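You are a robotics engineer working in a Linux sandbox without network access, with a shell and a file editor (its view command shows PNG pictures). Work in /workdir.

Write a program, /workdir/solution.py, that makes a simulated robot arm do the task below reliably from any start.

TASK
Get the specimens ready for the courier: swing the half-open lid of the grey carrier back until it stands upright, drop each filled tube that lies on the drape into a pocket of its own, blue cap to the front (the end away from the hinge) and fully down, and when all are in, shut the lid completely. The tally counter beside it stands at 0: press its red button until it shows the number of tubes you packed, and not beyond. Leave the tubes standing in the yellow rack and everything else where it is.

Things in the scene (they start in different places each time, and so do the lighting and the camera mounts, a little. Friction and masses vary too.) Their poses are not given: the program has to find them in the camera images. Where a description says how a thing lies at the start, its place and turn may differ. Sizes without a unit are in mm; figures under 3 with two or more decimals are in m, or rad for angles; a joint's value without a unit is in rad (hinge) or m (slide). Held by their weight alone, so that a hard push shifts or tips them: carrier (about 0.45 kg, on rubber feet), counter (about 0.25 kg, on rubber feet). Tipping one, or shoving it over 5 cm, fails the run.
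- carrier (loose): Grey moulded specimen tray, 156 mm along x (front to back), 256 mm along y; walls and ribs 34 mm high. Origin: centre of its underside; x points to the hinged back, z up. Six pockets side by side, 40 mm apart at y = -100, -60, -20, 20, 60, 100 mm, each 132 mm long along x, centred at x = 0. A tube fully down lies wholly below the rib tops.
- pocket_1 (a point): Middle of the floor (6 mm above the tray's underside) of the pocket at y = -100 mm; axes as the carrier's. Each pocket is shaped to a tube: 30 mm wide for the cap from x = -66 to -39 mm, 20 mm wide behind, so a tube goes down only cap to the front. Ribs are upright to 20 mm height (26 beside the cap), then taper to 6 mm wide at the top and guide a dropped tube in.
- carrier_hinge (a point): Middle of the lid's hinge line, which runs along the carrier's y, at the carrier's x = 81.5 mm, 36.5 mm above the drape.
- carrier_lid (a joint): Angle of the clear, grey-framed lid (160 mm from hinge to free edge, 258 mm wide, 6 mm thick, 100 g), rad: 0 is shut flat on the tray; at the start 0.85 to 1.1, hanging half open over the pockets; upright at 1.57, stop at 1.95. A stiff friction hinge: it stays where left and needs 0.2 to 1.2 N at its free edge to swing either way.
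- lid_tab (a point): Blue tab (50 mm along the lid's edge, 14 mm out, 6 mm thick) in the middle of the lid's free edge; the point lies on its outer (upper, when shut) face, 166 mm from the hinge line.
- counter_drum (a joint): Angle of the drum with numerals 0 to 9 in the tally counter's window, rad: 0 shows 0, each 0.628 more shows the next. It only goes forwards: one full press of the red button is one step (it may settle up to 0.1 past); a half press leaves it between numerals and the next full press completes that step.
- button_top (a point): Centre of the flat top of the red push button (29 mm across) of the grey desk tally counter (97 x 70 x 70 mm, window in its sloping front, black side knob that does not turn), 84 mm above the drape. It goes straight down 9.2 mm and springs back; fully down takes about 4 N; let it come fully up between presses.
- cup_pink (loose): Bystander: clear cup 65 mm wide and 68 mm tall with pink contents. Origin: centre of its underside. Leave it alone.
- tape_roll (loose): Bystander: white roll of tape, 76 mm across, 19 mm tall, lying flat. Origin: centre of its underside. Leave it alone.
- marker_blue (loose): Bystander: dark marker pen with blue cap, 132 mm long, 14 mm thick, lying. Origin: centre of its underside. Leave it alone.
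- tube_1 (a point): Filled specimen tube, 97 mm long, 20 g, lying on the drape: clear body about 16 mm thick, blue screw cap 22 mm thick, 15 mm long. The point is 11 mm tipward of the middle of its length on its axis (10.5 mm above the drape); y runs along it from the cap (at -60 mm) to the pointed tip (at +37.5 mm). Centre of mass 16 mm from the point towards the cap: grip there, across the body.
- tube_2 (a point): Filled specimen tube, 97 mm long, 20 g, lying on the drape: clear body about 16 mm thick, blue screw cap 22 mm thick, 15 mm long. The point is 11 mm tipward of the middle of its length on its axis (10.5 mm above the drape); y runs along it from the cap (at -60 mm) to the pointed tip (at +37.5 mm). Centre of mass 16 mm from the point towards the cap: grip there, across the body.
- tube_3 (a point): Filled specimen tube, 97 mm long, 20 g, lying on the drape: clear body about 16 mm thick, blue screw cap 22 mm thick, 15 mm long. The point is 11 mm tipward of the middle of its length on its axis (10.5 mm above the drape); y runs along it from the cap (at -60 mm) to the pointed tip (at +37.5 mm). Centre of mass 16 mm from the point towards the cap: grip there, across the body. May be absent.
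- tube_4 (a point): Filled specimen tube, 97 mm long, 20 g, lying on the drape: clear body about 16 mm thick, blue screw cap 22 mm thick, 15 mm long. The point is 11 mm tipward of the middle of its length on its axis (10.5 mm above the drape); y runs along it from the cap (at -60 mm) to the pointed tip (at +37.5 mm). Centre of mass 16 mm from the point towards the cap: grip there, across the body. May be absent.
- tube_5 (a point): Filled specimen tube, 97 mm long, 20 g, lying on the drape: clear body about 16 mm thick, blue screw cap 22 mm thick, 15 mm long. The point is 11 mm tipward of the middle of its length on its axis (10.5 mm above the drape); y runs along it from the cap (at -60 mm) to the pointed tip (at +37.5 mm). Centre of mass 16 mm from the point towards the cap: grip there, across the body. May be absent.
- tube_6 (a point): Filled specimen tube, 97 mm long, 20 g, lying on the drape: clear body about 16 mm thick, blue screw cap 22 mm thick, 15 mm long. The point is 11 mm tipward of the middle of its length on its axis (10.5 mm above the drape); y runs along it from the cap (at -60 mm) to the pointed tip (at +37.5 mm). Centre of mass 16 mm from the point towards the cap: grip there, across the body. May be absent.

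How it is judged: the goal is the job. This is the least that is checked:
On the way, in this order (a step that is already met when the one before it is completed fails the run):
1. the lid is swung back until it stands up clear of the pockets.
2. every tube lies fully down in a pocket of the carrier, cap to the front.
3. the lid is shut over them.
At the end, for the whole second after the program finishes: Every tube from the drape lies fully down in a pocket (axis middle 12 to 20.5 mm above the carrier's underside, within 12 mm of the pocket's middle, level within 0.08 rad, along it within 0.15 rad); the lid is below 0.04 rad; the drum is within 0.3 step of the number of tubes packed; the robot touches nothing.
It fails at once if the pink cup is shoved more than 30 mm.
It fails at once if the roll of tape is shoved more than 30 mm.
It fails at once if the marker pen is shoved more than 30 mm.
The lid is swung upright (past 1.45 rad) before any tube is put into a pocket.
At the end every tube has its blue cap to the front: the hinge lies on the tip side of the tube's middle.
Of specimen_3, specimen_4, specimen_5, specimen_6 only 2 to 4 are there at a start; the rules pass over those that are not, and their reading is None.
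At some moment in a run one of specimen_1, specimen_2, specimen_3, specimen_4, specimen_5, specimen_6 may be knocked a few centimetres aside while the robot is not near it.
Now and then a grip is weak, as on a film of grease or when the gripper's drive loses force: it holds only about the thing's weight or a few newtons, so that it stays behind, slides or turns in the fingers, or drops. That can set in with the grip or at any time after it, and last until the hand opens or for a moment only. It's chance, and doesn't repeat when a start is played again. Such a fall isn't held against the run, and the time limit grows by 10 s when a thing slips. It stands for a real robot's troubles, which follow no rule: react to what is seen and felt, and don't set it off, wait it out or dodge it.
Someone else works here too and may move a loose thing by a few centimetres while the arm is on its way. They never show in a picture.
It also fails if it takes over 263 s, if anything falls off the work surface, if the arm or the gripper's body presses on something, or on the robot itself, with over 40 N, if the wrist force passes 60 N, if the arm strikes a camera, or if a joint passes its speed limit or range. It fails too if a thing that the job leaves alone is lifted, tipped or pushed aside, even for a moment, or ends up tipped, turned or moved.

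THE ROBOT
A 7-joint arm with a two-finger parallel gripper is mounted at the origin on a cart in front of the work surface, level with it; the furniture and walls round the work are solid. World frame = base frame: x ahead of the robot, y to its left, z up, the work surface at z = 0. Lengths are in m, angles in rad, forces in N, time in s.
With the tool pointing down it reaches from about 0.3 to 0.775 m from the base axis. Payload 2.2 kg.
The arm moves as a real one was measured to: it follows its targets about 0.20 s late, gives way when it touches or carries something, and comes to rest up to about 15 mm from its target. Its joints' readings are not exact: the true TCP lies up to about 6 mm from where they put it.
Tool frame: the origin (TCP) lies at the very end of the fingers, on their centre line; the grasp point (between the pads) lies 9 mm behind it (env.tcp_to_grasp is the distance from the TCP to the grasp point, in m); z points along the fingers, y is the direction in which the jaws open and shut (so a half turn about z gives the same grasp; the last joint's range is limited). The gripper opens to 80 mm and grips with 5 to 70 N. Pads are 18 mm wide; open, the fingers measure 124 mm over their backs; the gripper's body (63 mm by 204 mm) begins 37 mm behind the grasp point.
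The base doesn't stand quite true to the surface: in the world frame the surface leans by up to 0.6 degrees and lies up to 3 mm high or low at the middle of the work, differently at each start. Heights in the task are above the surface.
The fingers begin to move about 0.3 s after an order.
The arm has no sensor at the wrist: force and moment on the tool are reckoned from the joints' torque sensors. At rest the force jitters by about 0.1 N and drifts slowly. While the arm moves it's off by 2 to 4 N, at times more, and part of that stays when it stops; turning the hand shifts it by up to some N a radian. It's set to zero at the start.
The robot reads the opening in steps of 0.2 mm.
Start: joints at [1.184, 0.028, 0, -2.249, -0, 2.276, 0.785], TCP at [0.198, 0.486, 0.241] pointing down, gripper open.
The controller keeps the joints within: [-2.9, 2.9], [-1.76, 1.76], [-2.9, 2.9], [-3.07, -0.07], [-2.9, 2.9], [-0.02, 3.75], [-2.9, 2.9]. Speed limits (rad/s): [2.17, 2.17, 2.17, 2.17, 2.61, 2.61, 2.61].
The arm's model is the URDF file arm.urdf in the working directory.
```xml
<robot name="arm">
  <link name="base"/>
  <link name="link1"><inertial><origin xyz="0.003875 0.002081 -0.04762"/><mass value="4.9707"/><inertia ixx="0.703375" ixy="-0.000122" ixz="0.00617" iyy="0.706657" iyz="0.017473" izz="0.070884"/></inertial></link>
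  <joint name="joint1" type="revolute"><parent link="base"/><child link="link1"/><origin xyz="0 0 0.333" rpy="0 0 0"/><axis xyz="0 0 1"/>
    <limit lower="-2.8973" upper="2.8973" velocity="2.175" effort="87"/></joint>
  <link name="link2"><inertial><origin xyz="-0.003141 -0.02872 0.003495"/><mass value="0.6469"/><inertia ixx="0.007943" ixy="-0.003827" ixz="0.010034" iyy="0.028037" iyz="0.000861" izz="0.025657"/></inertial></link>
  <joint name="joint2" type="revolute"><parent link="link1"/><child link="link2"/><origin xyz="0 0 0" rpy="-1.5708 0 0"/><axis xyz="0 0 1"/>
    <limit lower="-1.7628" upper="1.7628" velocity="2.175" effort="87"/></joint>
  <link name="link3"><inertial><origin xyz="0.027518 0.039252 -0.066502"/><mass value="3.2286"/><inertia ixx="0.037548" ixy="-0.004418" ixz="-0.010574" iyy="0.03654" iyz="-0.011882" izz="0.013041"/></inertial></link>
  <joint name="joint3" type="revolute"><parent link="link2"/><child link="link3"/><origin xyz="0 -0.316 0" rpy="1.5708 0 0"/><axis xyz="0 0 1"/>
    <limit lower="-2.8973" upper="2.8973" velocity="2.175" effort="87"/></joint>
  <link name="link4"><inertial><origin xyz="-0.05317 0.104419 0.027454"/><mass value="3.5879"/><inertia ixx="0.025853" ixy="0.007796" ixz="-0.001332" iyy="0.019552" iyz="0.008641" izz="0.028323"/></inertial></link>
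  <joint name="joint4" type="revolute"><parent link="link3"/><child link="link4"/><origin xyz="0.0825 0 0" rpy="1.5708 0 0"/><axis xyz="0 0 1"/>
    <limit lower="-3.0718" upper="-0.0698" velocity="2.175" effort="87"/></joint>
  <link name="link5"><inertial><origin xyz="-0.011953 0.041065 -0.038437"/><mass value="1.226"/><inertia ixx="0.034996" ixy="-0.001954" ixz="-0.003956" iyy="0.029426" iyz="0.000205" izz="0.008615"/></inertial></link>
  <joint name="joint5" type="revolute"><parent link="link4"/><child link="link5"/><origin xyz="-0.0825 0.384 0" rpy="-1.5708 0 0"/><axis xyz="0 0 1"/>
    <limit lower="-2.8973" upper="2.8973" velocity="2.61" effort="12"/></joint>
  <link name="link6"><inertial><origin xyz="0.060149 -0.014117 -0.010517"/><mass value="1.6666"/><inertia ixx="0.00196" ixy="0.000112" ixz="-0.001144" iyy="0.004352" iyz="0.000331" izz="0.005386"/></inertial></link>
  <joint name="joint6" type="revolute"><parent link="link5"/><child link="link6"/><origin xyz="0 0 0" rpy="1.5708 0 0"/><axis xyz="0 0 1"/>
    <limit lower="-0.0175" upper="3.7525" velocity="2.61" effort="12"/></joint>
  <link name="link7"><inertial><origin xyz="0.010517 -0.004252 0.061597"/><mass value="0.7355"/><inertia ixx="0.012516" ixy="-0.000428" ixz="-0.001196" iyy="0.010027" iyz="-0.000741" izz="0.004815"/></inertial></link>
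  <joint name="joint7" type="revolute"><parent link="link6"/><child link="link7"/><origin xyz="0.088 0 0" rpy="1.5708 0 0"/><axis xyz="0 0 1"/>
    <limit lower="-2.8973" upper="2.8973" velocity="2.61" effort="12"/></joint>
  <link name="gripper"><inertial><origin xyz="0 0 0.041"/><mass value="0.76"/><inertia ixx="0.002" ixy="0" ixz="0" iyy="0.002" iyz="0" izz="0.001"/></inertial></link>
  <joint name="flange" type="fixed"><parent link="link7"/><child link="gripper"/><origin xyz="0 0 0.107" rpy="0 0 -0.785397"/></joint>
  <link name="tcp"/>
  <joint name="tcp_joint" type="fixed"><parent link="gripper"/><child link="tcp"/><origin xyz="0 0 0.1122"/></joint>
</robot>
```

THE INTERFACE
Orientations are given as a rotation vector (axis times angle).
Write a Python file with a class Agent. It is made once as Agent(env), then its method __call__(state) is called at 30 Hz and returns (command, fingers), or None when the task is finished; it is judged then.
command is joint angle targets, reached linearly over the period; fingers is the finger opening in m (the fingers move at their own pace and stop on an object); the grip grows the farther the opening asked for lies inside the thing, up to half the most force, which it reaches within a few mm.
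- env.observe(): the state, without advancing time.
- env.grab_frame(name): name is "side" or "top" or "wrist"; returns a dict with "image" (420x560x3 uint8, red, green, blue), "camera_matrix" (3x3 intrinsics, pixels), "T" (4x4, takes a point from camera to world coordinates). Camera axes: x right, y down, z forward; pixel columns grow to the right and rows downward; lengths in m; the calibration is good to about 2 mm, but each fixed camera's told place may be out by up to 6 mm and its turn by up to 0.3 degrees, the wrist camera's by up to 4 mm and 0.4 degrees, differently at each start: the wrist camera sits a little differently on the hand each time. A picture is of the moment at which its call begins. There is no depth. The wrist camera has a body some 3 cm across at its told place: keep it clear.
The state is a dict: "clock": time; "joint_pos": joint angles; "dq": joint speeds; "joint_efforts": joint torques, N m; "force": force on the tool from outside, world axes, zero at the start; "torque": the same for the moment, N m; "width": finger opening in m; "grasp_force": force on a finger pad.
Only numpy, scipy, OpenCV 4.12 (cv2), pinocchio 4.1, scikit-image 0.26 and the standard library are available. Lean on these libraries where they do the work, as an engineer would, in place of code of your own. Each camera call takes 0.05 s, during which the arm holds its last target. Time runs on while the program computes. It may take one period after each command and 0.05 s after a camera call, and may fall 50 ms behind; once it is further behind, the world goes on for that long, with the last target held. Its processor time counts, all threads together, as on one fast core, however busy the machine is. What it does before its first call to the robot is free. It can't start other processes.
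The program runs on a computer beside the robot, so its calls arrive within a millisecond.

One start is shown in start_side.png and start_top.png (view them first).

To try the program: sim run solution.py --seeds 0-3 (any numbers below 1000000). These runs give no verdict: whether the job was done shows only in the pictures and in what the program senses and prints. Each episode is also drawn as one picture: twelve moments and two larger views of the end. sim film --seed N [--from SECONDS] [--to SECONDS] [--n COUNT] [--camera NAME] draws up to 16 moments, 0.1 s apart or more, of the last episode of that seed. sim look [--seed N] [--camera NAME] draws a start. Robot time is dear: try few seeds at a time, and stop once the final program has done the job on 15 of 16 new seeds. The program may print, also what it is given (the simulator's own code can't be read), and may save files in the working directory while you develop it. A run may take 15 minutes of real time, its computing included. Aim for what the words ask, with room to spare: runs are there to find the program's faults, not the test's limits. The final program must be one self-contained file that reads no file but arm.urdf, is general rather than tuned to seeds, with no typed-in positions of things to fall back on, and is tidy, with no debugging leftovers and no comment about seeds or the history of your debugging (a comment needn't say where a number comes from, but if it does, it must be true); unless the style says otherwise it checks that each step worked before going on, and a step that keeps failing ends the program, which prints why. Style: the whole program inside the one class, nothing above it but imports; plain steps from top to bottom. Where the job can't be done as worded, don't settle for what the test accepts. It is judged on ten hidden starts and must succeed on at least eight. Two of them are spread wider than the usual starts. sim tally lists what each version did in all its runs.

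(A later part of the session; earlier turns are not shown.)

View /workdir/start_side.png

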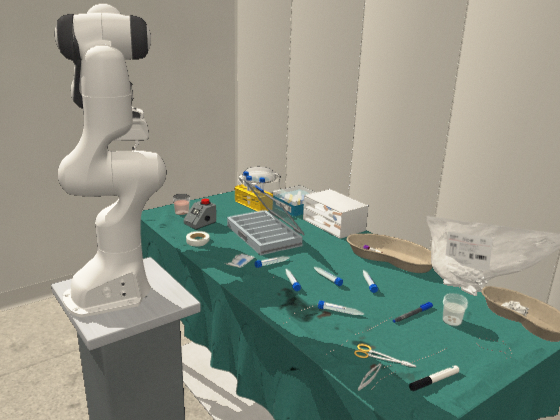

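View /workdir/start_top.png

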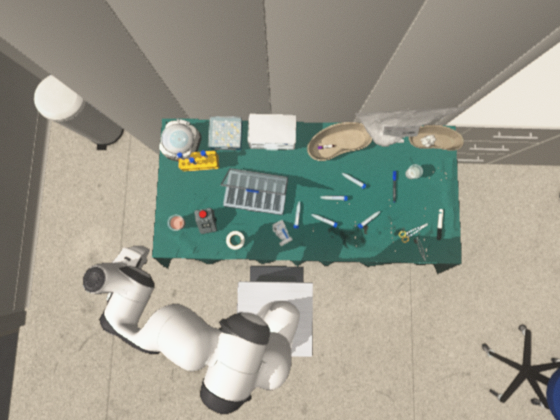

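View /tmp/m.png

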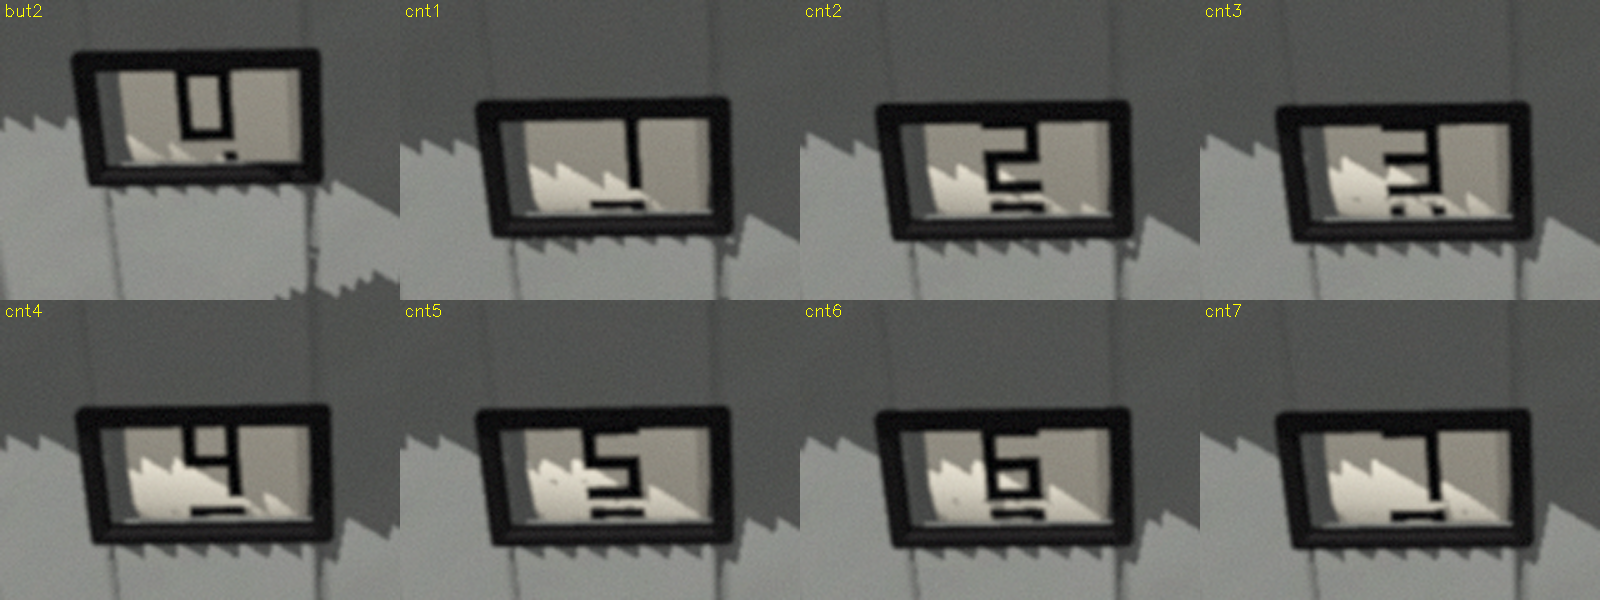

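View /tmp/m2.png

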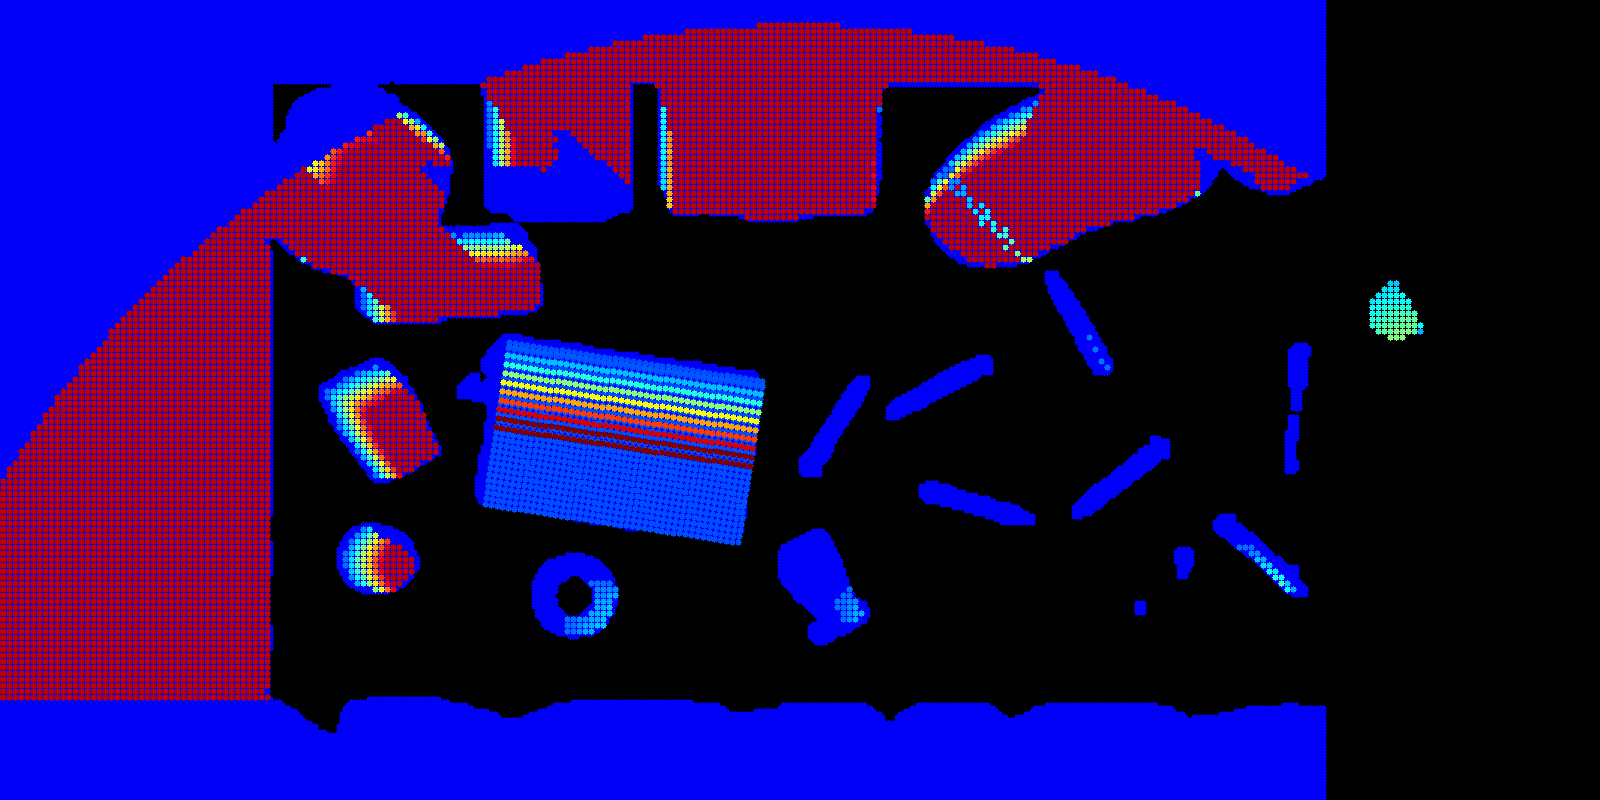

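```bash
cd /workdir; cat > /tmp/b.py <<'E'
import sys; sys.path.insert(0,'dev')
from off import *
p0=pickle.load(open('data/p0.pkl','rb')); env.f=dict(p0)
fr,log=pickle.load(open('data/p1.pkl','rb'))
import probe1; pa=probe1.Agent(None); Q=[l[0]['joint_pos'] for l in log]; TT=np.array([pa.fk(q) for q in Q])
def view(n):
    f=env.f['wrist']=fr[n+'_wrist']; env.q=Q[np.abs(TT-f['tcp']).sum((1,2)).argmin()]; return a.look('wrist')
v=view('put4'); print(a.search_carrier(v,np.array([0.5124,0.1761,0.0088,-0.1421]),.24,.4))
S=a.look('side');T=a.look('top')
im=cv2.resize(p0['side']['image'],None,fx=5,fy=5,interpolation=cv2.INTER_CUBIC)
m=((T['drape']<.5)).astype(np.uint8); m[:128]=0;m[165:]=0;m[:,:310]=0;m[:,375:]=0
c=max(cv2.findContours(m,0,1)[0],key=len)[:,0].astype(float)
for z,col in ((.03,(255,0,0)),(.05,(0,0,255))):
    for p in a.project(S,a.on_plane(T,c,z)): cv2.circle(im,(p*5+2).astype(int).tolist(),2,col,-1)
g=lambda x:np.dstack([np.uint8(np.nan_to_num(x,nan=.5)*255)]*3)
sheet([('dish',im[1050:1470,1650:2210]),('put4',g(v['drape'])),('side',g(S['drape']))],'/tmp/m.png')
E
python3 /tmp/b.py
```

View /tmp/m.png

```text
[ 0.5044  0.1801  0.0088 -0.1421]
```

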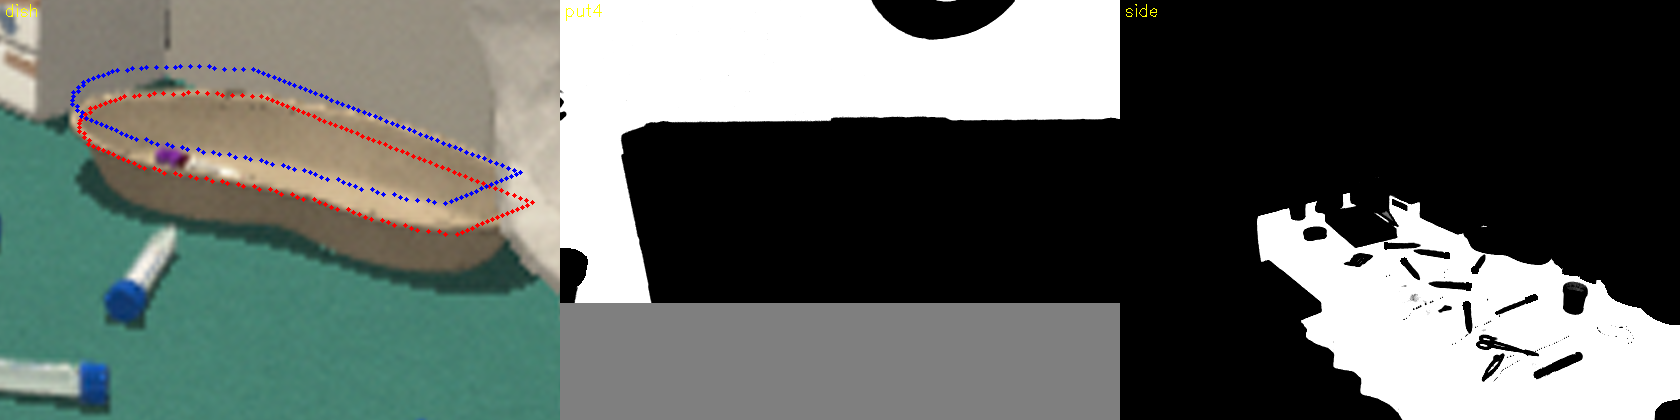

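```bash
cd /workdir; python3 - <<'E'
import cv2,numpy as np
R=[]
for s in range(40):
    im=cv2.imread(f'data/looks/top_{s}.png').astype(float)+2
    w=np.log(im[...,2]/im[...,0]); nd=(im[...,1]-im[...,2])/(im[...,1]+im[...,2])<.08
    f=lambda y0,y1,x0,x1:np.median(w[y0:y1,x0:x1][nd[y0:y1,x0:x1]])
    c=f(175,215,220,280); R.append([f(135,150,325,355)-c,f(122,138,258,285)-c,c])
R=np.array(R);print(R.min(0),R.max(0))
s=open('solution.py').read()
def rep(a,b):
    global s
    assert s.count(a)==1,a
    s=s.replace(a,b)
rep('''            return np.sum((seen - edges[:, :3])[:, :2] * edges[:, 3:], axis=1) * 1000
''','''            across = np.sum((seen - edges[:, :3])[:, :2] * edges[:, 3:], axis=1)
            return 1000 * np.r_[across, 0.05 * (pose - self.carrier)[:3]]
''')
rep('''"pale": np.log(red)}''','''"pale": np.log(red), "warm": np.log(red / blue)}''')
rep('''blue, red and pale each''','''blue, red, pale and warm each''')
i=s.index('    def carve_scenery'); j=s.index('    # ------------------------------------------------------------------ planning')
s=s[:i]+'''    def carve_scenery(self, top, side):
        """Bulky things other than the carrier: each column grows until a camera sees drape through it."""
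        points = self.grid([0, 0], self.REACH + 0.15, 0.006, 0)
        bulky = ndimage.binary_opening(self.sample(top, "drape", points) < 0.5, np.ones((6, 6)))
        points = points[bulky & (points[..., 0] > 0.28)]
        growing = ~self.on_carrier(points, 0.03)
        warmth = self.sample(top, "warm", points)
        dish = warmth - np.median(warmth[~growing]) > 0.22  # the brown pulp dishes are shallow
        for _ in range(25):
            points[growing, 2] += 0.005
            growing &= ~dish | (points[:, 2] < 0.039)
            for view in (top, side):
                growing[growing] = ~(self.sample(view, "drape", points[growing]) > 0.5)
        return points[points[:, 2] > 0.03]

'''+s[j:]
rep('''        self.first_views = self.look("top"), self.look("side")''','''        top = self.look("top")''')
rep('self.carve_scenery(self.first_views)','self.carve_scenery(top, self.look("side"))')
s=s.replace('self.first_views[0]','top')
rep('self.find_clutter(top, self.carrier, 0.7)','self.find_clutter(top, [0, 0], self.REACH + 0.05)')
rep('self.find_clutter(view, self.carrier, 0.7)','self.find_clutter(view, [0, 0], self.REACH + 0.05)')
rep('''        covered = ndimage.binary_opening(''','''        points = points[points[:, 0, 0] > 0.15]
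        covered = ndimage.binary_opening(''')
s=s.replace('above_pocket(self.WALL_TOP + 0.003)','above_pocket(self.DROP_HEIGHT)').replace('above_pocket(0.054)','above_pocket(0.05)')
rep('''    BUTTON_TOP, BUTTON_STROKE = 0.084, 0.0092
''','''    BUTTON_TOP, BUTTON_STROKE = 0.084, 0.0092
    DROP_HEIGHT = 0.044  # of the fingertips; keeps the gripper's body above a counter beside the carrier
''')
open('solution.py','w').write(s)
E
sed -i "s/a.first_views\[0\]/a.look('top')/" dev/t1.py; python3 dev/t1.py
```

View /tmp/m.png

```text
[ 0.26181101 -0.08195001 -0.12941107] [0.3874466  0.13012439 0.07188723]
survey 0.2965371608734131 [ 0.5034  0.1764  0.     -0.1505] 1.0799999999999994 15239 63142
[ 0.5872 -0.1837  0.011   5.2011] (np.float64(0.0), array([ 0.5701, -0.1515, -0.    , -1.0821]), np.float64(0.038), np.False_) 0.0056765079498291016
[ 0.5831 -0.3034  0.011   3.6652] (np.float64(1.0), array([ 0.6148, -0.2851, -0.    , -2.218 ]), np.float64(0.04698154879141873), np.False_) 0.005936861038208008
[ 0.5018 -0.3602  0.011   5.3756] (np.float64(0.0), array([ 0.4793, -0.3315, -0.    , -0.9076]), np.float64(0.038), np.False_) 0.0056574344635009766
[ 0.4817 -0.0092  0.011   2.6005] (np.float64(1.8), array([ 0.5267, -0.0362, -0.    ,  2.2005]), np.float64(0.04698154879141873), np.False_) 0.023743867874145508
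[ 0.4586 -0.1297  0.011   1.2915] (np.float64(0.0), array([ 0.4485, -0.1648, -0.    ,  1.2915]), np.float64(0.038), np.False_) 0.004895210266113281
[ 0.4267 -0.4261  0.011   0.8203] (np.float64(0.0), array([ 0.4018, -0.4528, -0.    ,  0.8203]), np.float64(0.038), np.False_) 0.004956483840942383
car1 [ 0.5074  0.1764  0.     -0.1505] [ 0.5132  0.1753  0.0105 -0.1461] 0.058980464935302734
1.0499999999999994
car2 [ 0.4972  0.1793  0.0105 -0.1461] [ 0.5102  0.1782  0.0085 -0.1417] 0.04754161834716797
car3 [ 0.5022  0.1782  0.0085 -0.1417] [ 0.5104  0.178   0.008  -0.1411] 0.04997754096984863
car4 [ 0.5064  0.178   0.008  -0.1411] [ 0.5124  0.1761  0.0088 -0.1418] 0.047115325927734375
put4 [ 0.5044  0.1801  0.0088 -0.1418] [ 0.5098  0.1798  0.0105 -0.1402] 0.045548439025878906
[(array([-0.0531,  0.0181,  0.017 ]), np.float64(3.01941960595019), array([-0.0479,  0.0223, -0.0009])), (array([ 0.0002, -0.178 ,  0.017 ]), np.float64(4.118977034706618), array([ 0.0311, -0.2211, -0.036 ]))]
car5 [ 0.5058  0.1798  0.0105 -0.1402] [ 0.5101  0.181   0.0116 -0.1412] 0.04631185531616211
tube4 [ 0.0309 -0.0013  0.0081] False [ 0.5101  0.181   0.0116 -0.1412]
put1 [ 0.0308 -0.0013  0.0077] True [ 0.5082  0.178   0.0116 -0.1412]
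put2 [ 0.0306 -0.0014  0.0073] True [ 0.5075  0.1822  0.0116 -0.1412]
tube1 [(array([ 0.4596, -0.1343,  0.0226,  1.309 ]), array([ 0.4602, -0.1409, -0.0001]))]
tube2 [(array([ 0.4591, -0.1318,  0.0226,  1.2915]), array([ 0.4596, -0.1382,  0.007 ]))]
counter [0.5491 0.4214 0.0916]
but1 [0.5464 0.4207 0.0916]
but2 [0.54   0.4177 0.0916]
```

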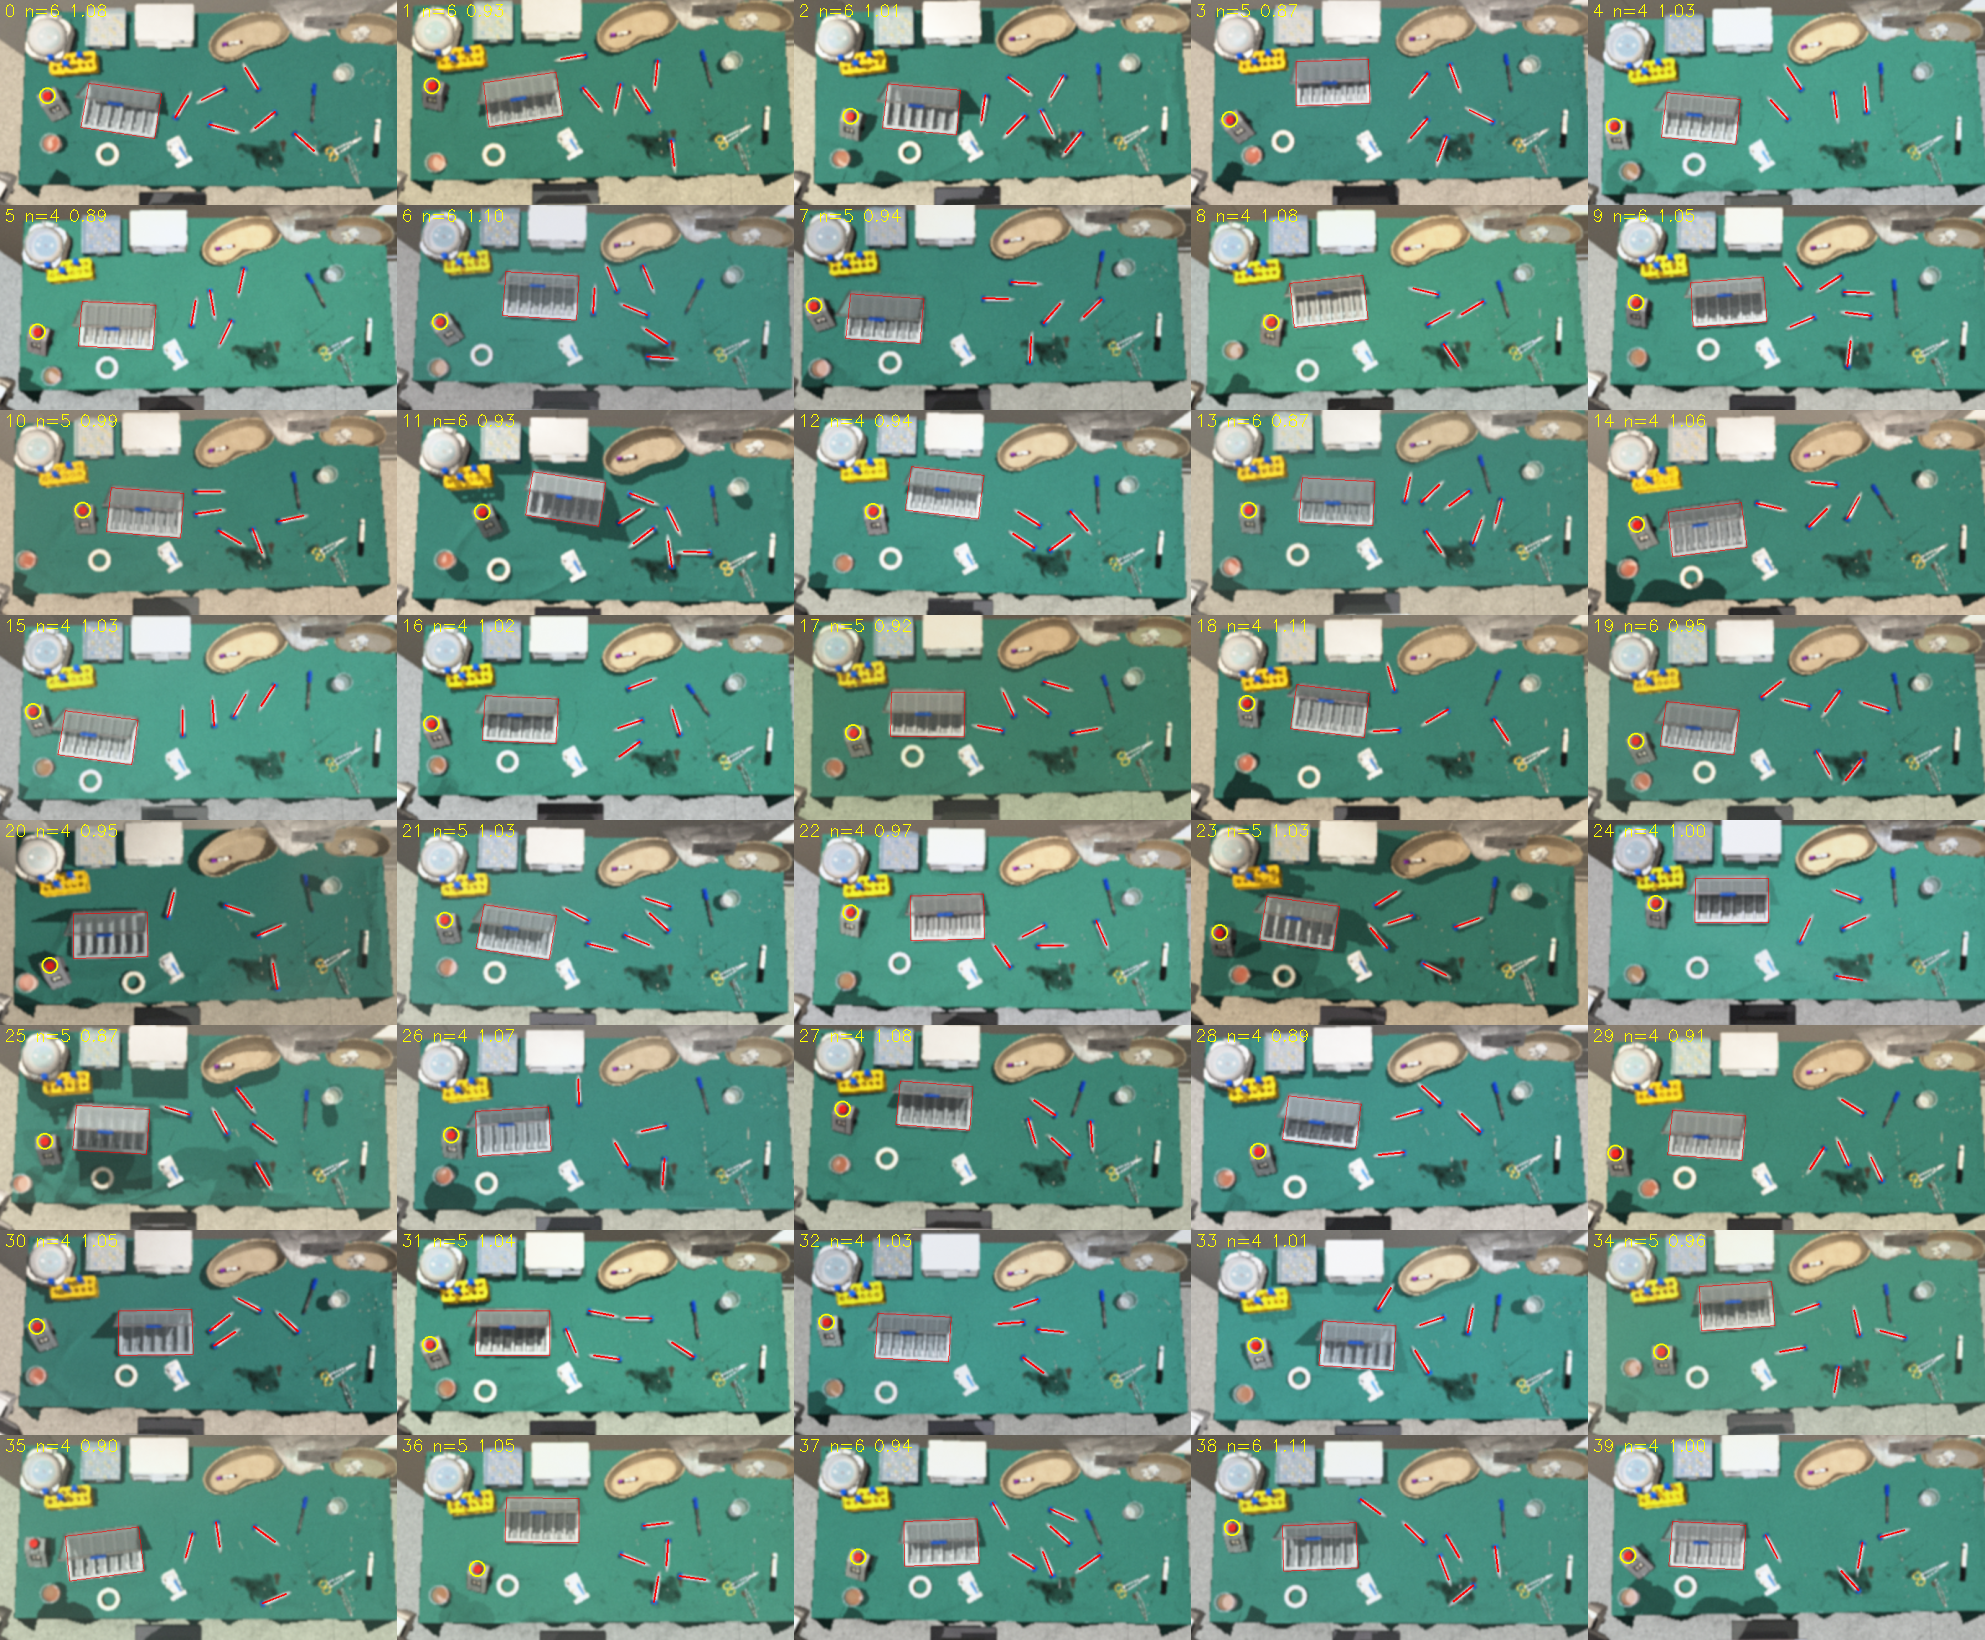

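```bash
cd /workdir; cat > /tmp/c.py <<'E'
exec(open('/tmp/b.py').read().split("v=view('put4')")[0])
from scipy.optimize import least_squares
from scipy import ndimage
it=[]
for n in 'car1 car4 car3 car5 put1 put2'.split():
    a.carrier=np.array([0.510,0.179,0.0088,-0.1421]); v=view(n); a.carrier=a.fit_carrier(v,[0,1,2,3] if 'car' in n else [0])
    px,ed=a.carrier_edges(v,a.carrier); seen=a.to_local(a.carrier,a.on_plane(v,px,a.carrier[2]+ed[:,2])); r=np.sum((seen-ed[:,:3])[:,:2]*ed[:,3:],1)*1000
    print(n,r[ed[:,3]!=0][::2].round(1),r[ed[:,4]<0][::3].round(1),r[ed[:,4]>0][::3].round(1))
    if 'put' in n: a.track_carrier(v)
    xs,ys=np.arange(-.1,.1,.00033),np.arange(-.15,.15,.00033); P=a.project(v,a.to_world(a.carrier,np.stack(np.broadcast_arrays(xs[:,None],ys,.034),-1))).astype(np.float32)
    im=np.uint8((cv2.remap(fr[n+'_wrist']['image'],P,None,1)/255)**.6*255)
    for y in np.r_[a.POCKETS_Y-.017,a.POCKETS_Y+.017,-.128,.128]: im[::6,int((y+.15)/.00033)]=(255,0,0)
    for x in (-.078,-.066,-.039,.066,.078): im[int((x+.1)/.00033),::4]=(255,0,0)
    it.append((n,im))
sheet(it,'/tmp/m.png',2)
print(cv2.imread('data/looks/top_35.png')[196:200,170:175])
E
python3 /tmp/c.py
```

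View /tmp/m.png

```text
car1 [ 0.   0.   0.   0.   0.   0.   0.5  0.5 -0.5  0.   0.   0.   0.   0.   0. ] [-0.5  0.  -1.  -0.5  0.5  0.   0.   0.5] [-0.5 -0.5 -0.5  0.   0.   0.   0.5  0.5]
car4 [ 0.  -0.   0.   0.5 -0.5 -0.5 -0.5 -0.   0.   0.   0.5 -0.  -0.   0.  -0. ] [ 0.   0.   0.   0.  -0.5  0.   0.5  0.5] [-0.5 -0.5 -0.5 -0.  -0.   0.   0.5  0.5]
car3 [-0. -0. -0. -0. -0. -0. -0. -0. -0. -0. -0. -0. -0. -0. -0.] [ 0.   0.  -0.5  0.   1.   0.5] [-0.5 -0.5  0.   0.   0.5  0.5]
car5 [0. 0. 0. 0. 0. 0. 0. 0. 0. 0. 0. 0. 0. 0. 0.] [ 0.   0.  -0.5  0.   0.   0. ] []
put1 [-0.5 -0.5  0.  -0.5 -0.   0.   0.   0.   0.   0.   0.  -0.   0.5] [] []
put2 [-0.5  0.   0.   0.   0.   0.   0.5  0.5  0.   0. ] [] []
[[[ 61  72 242]
  [ 60  70 243]
  [ 60  71 244]
  [ 61  72 244]
  [ 55  67 233]]

 [[ 57  69 244]
  [ 62  74 244]
  [ 63  75 245]
  [ 65  76 246]
  [ 58  68 235]]

 [[ 65  73 244]
  [ 62  75 245]
  [ 67  79 246]
  [ 67  77 245]
  [ 57  68 228]]

 [[ 67  78 233]
  [ 64  76 242]
  [ 71  79 244]
  [ 64  73 234]
  [ 55  63 188]]]
```

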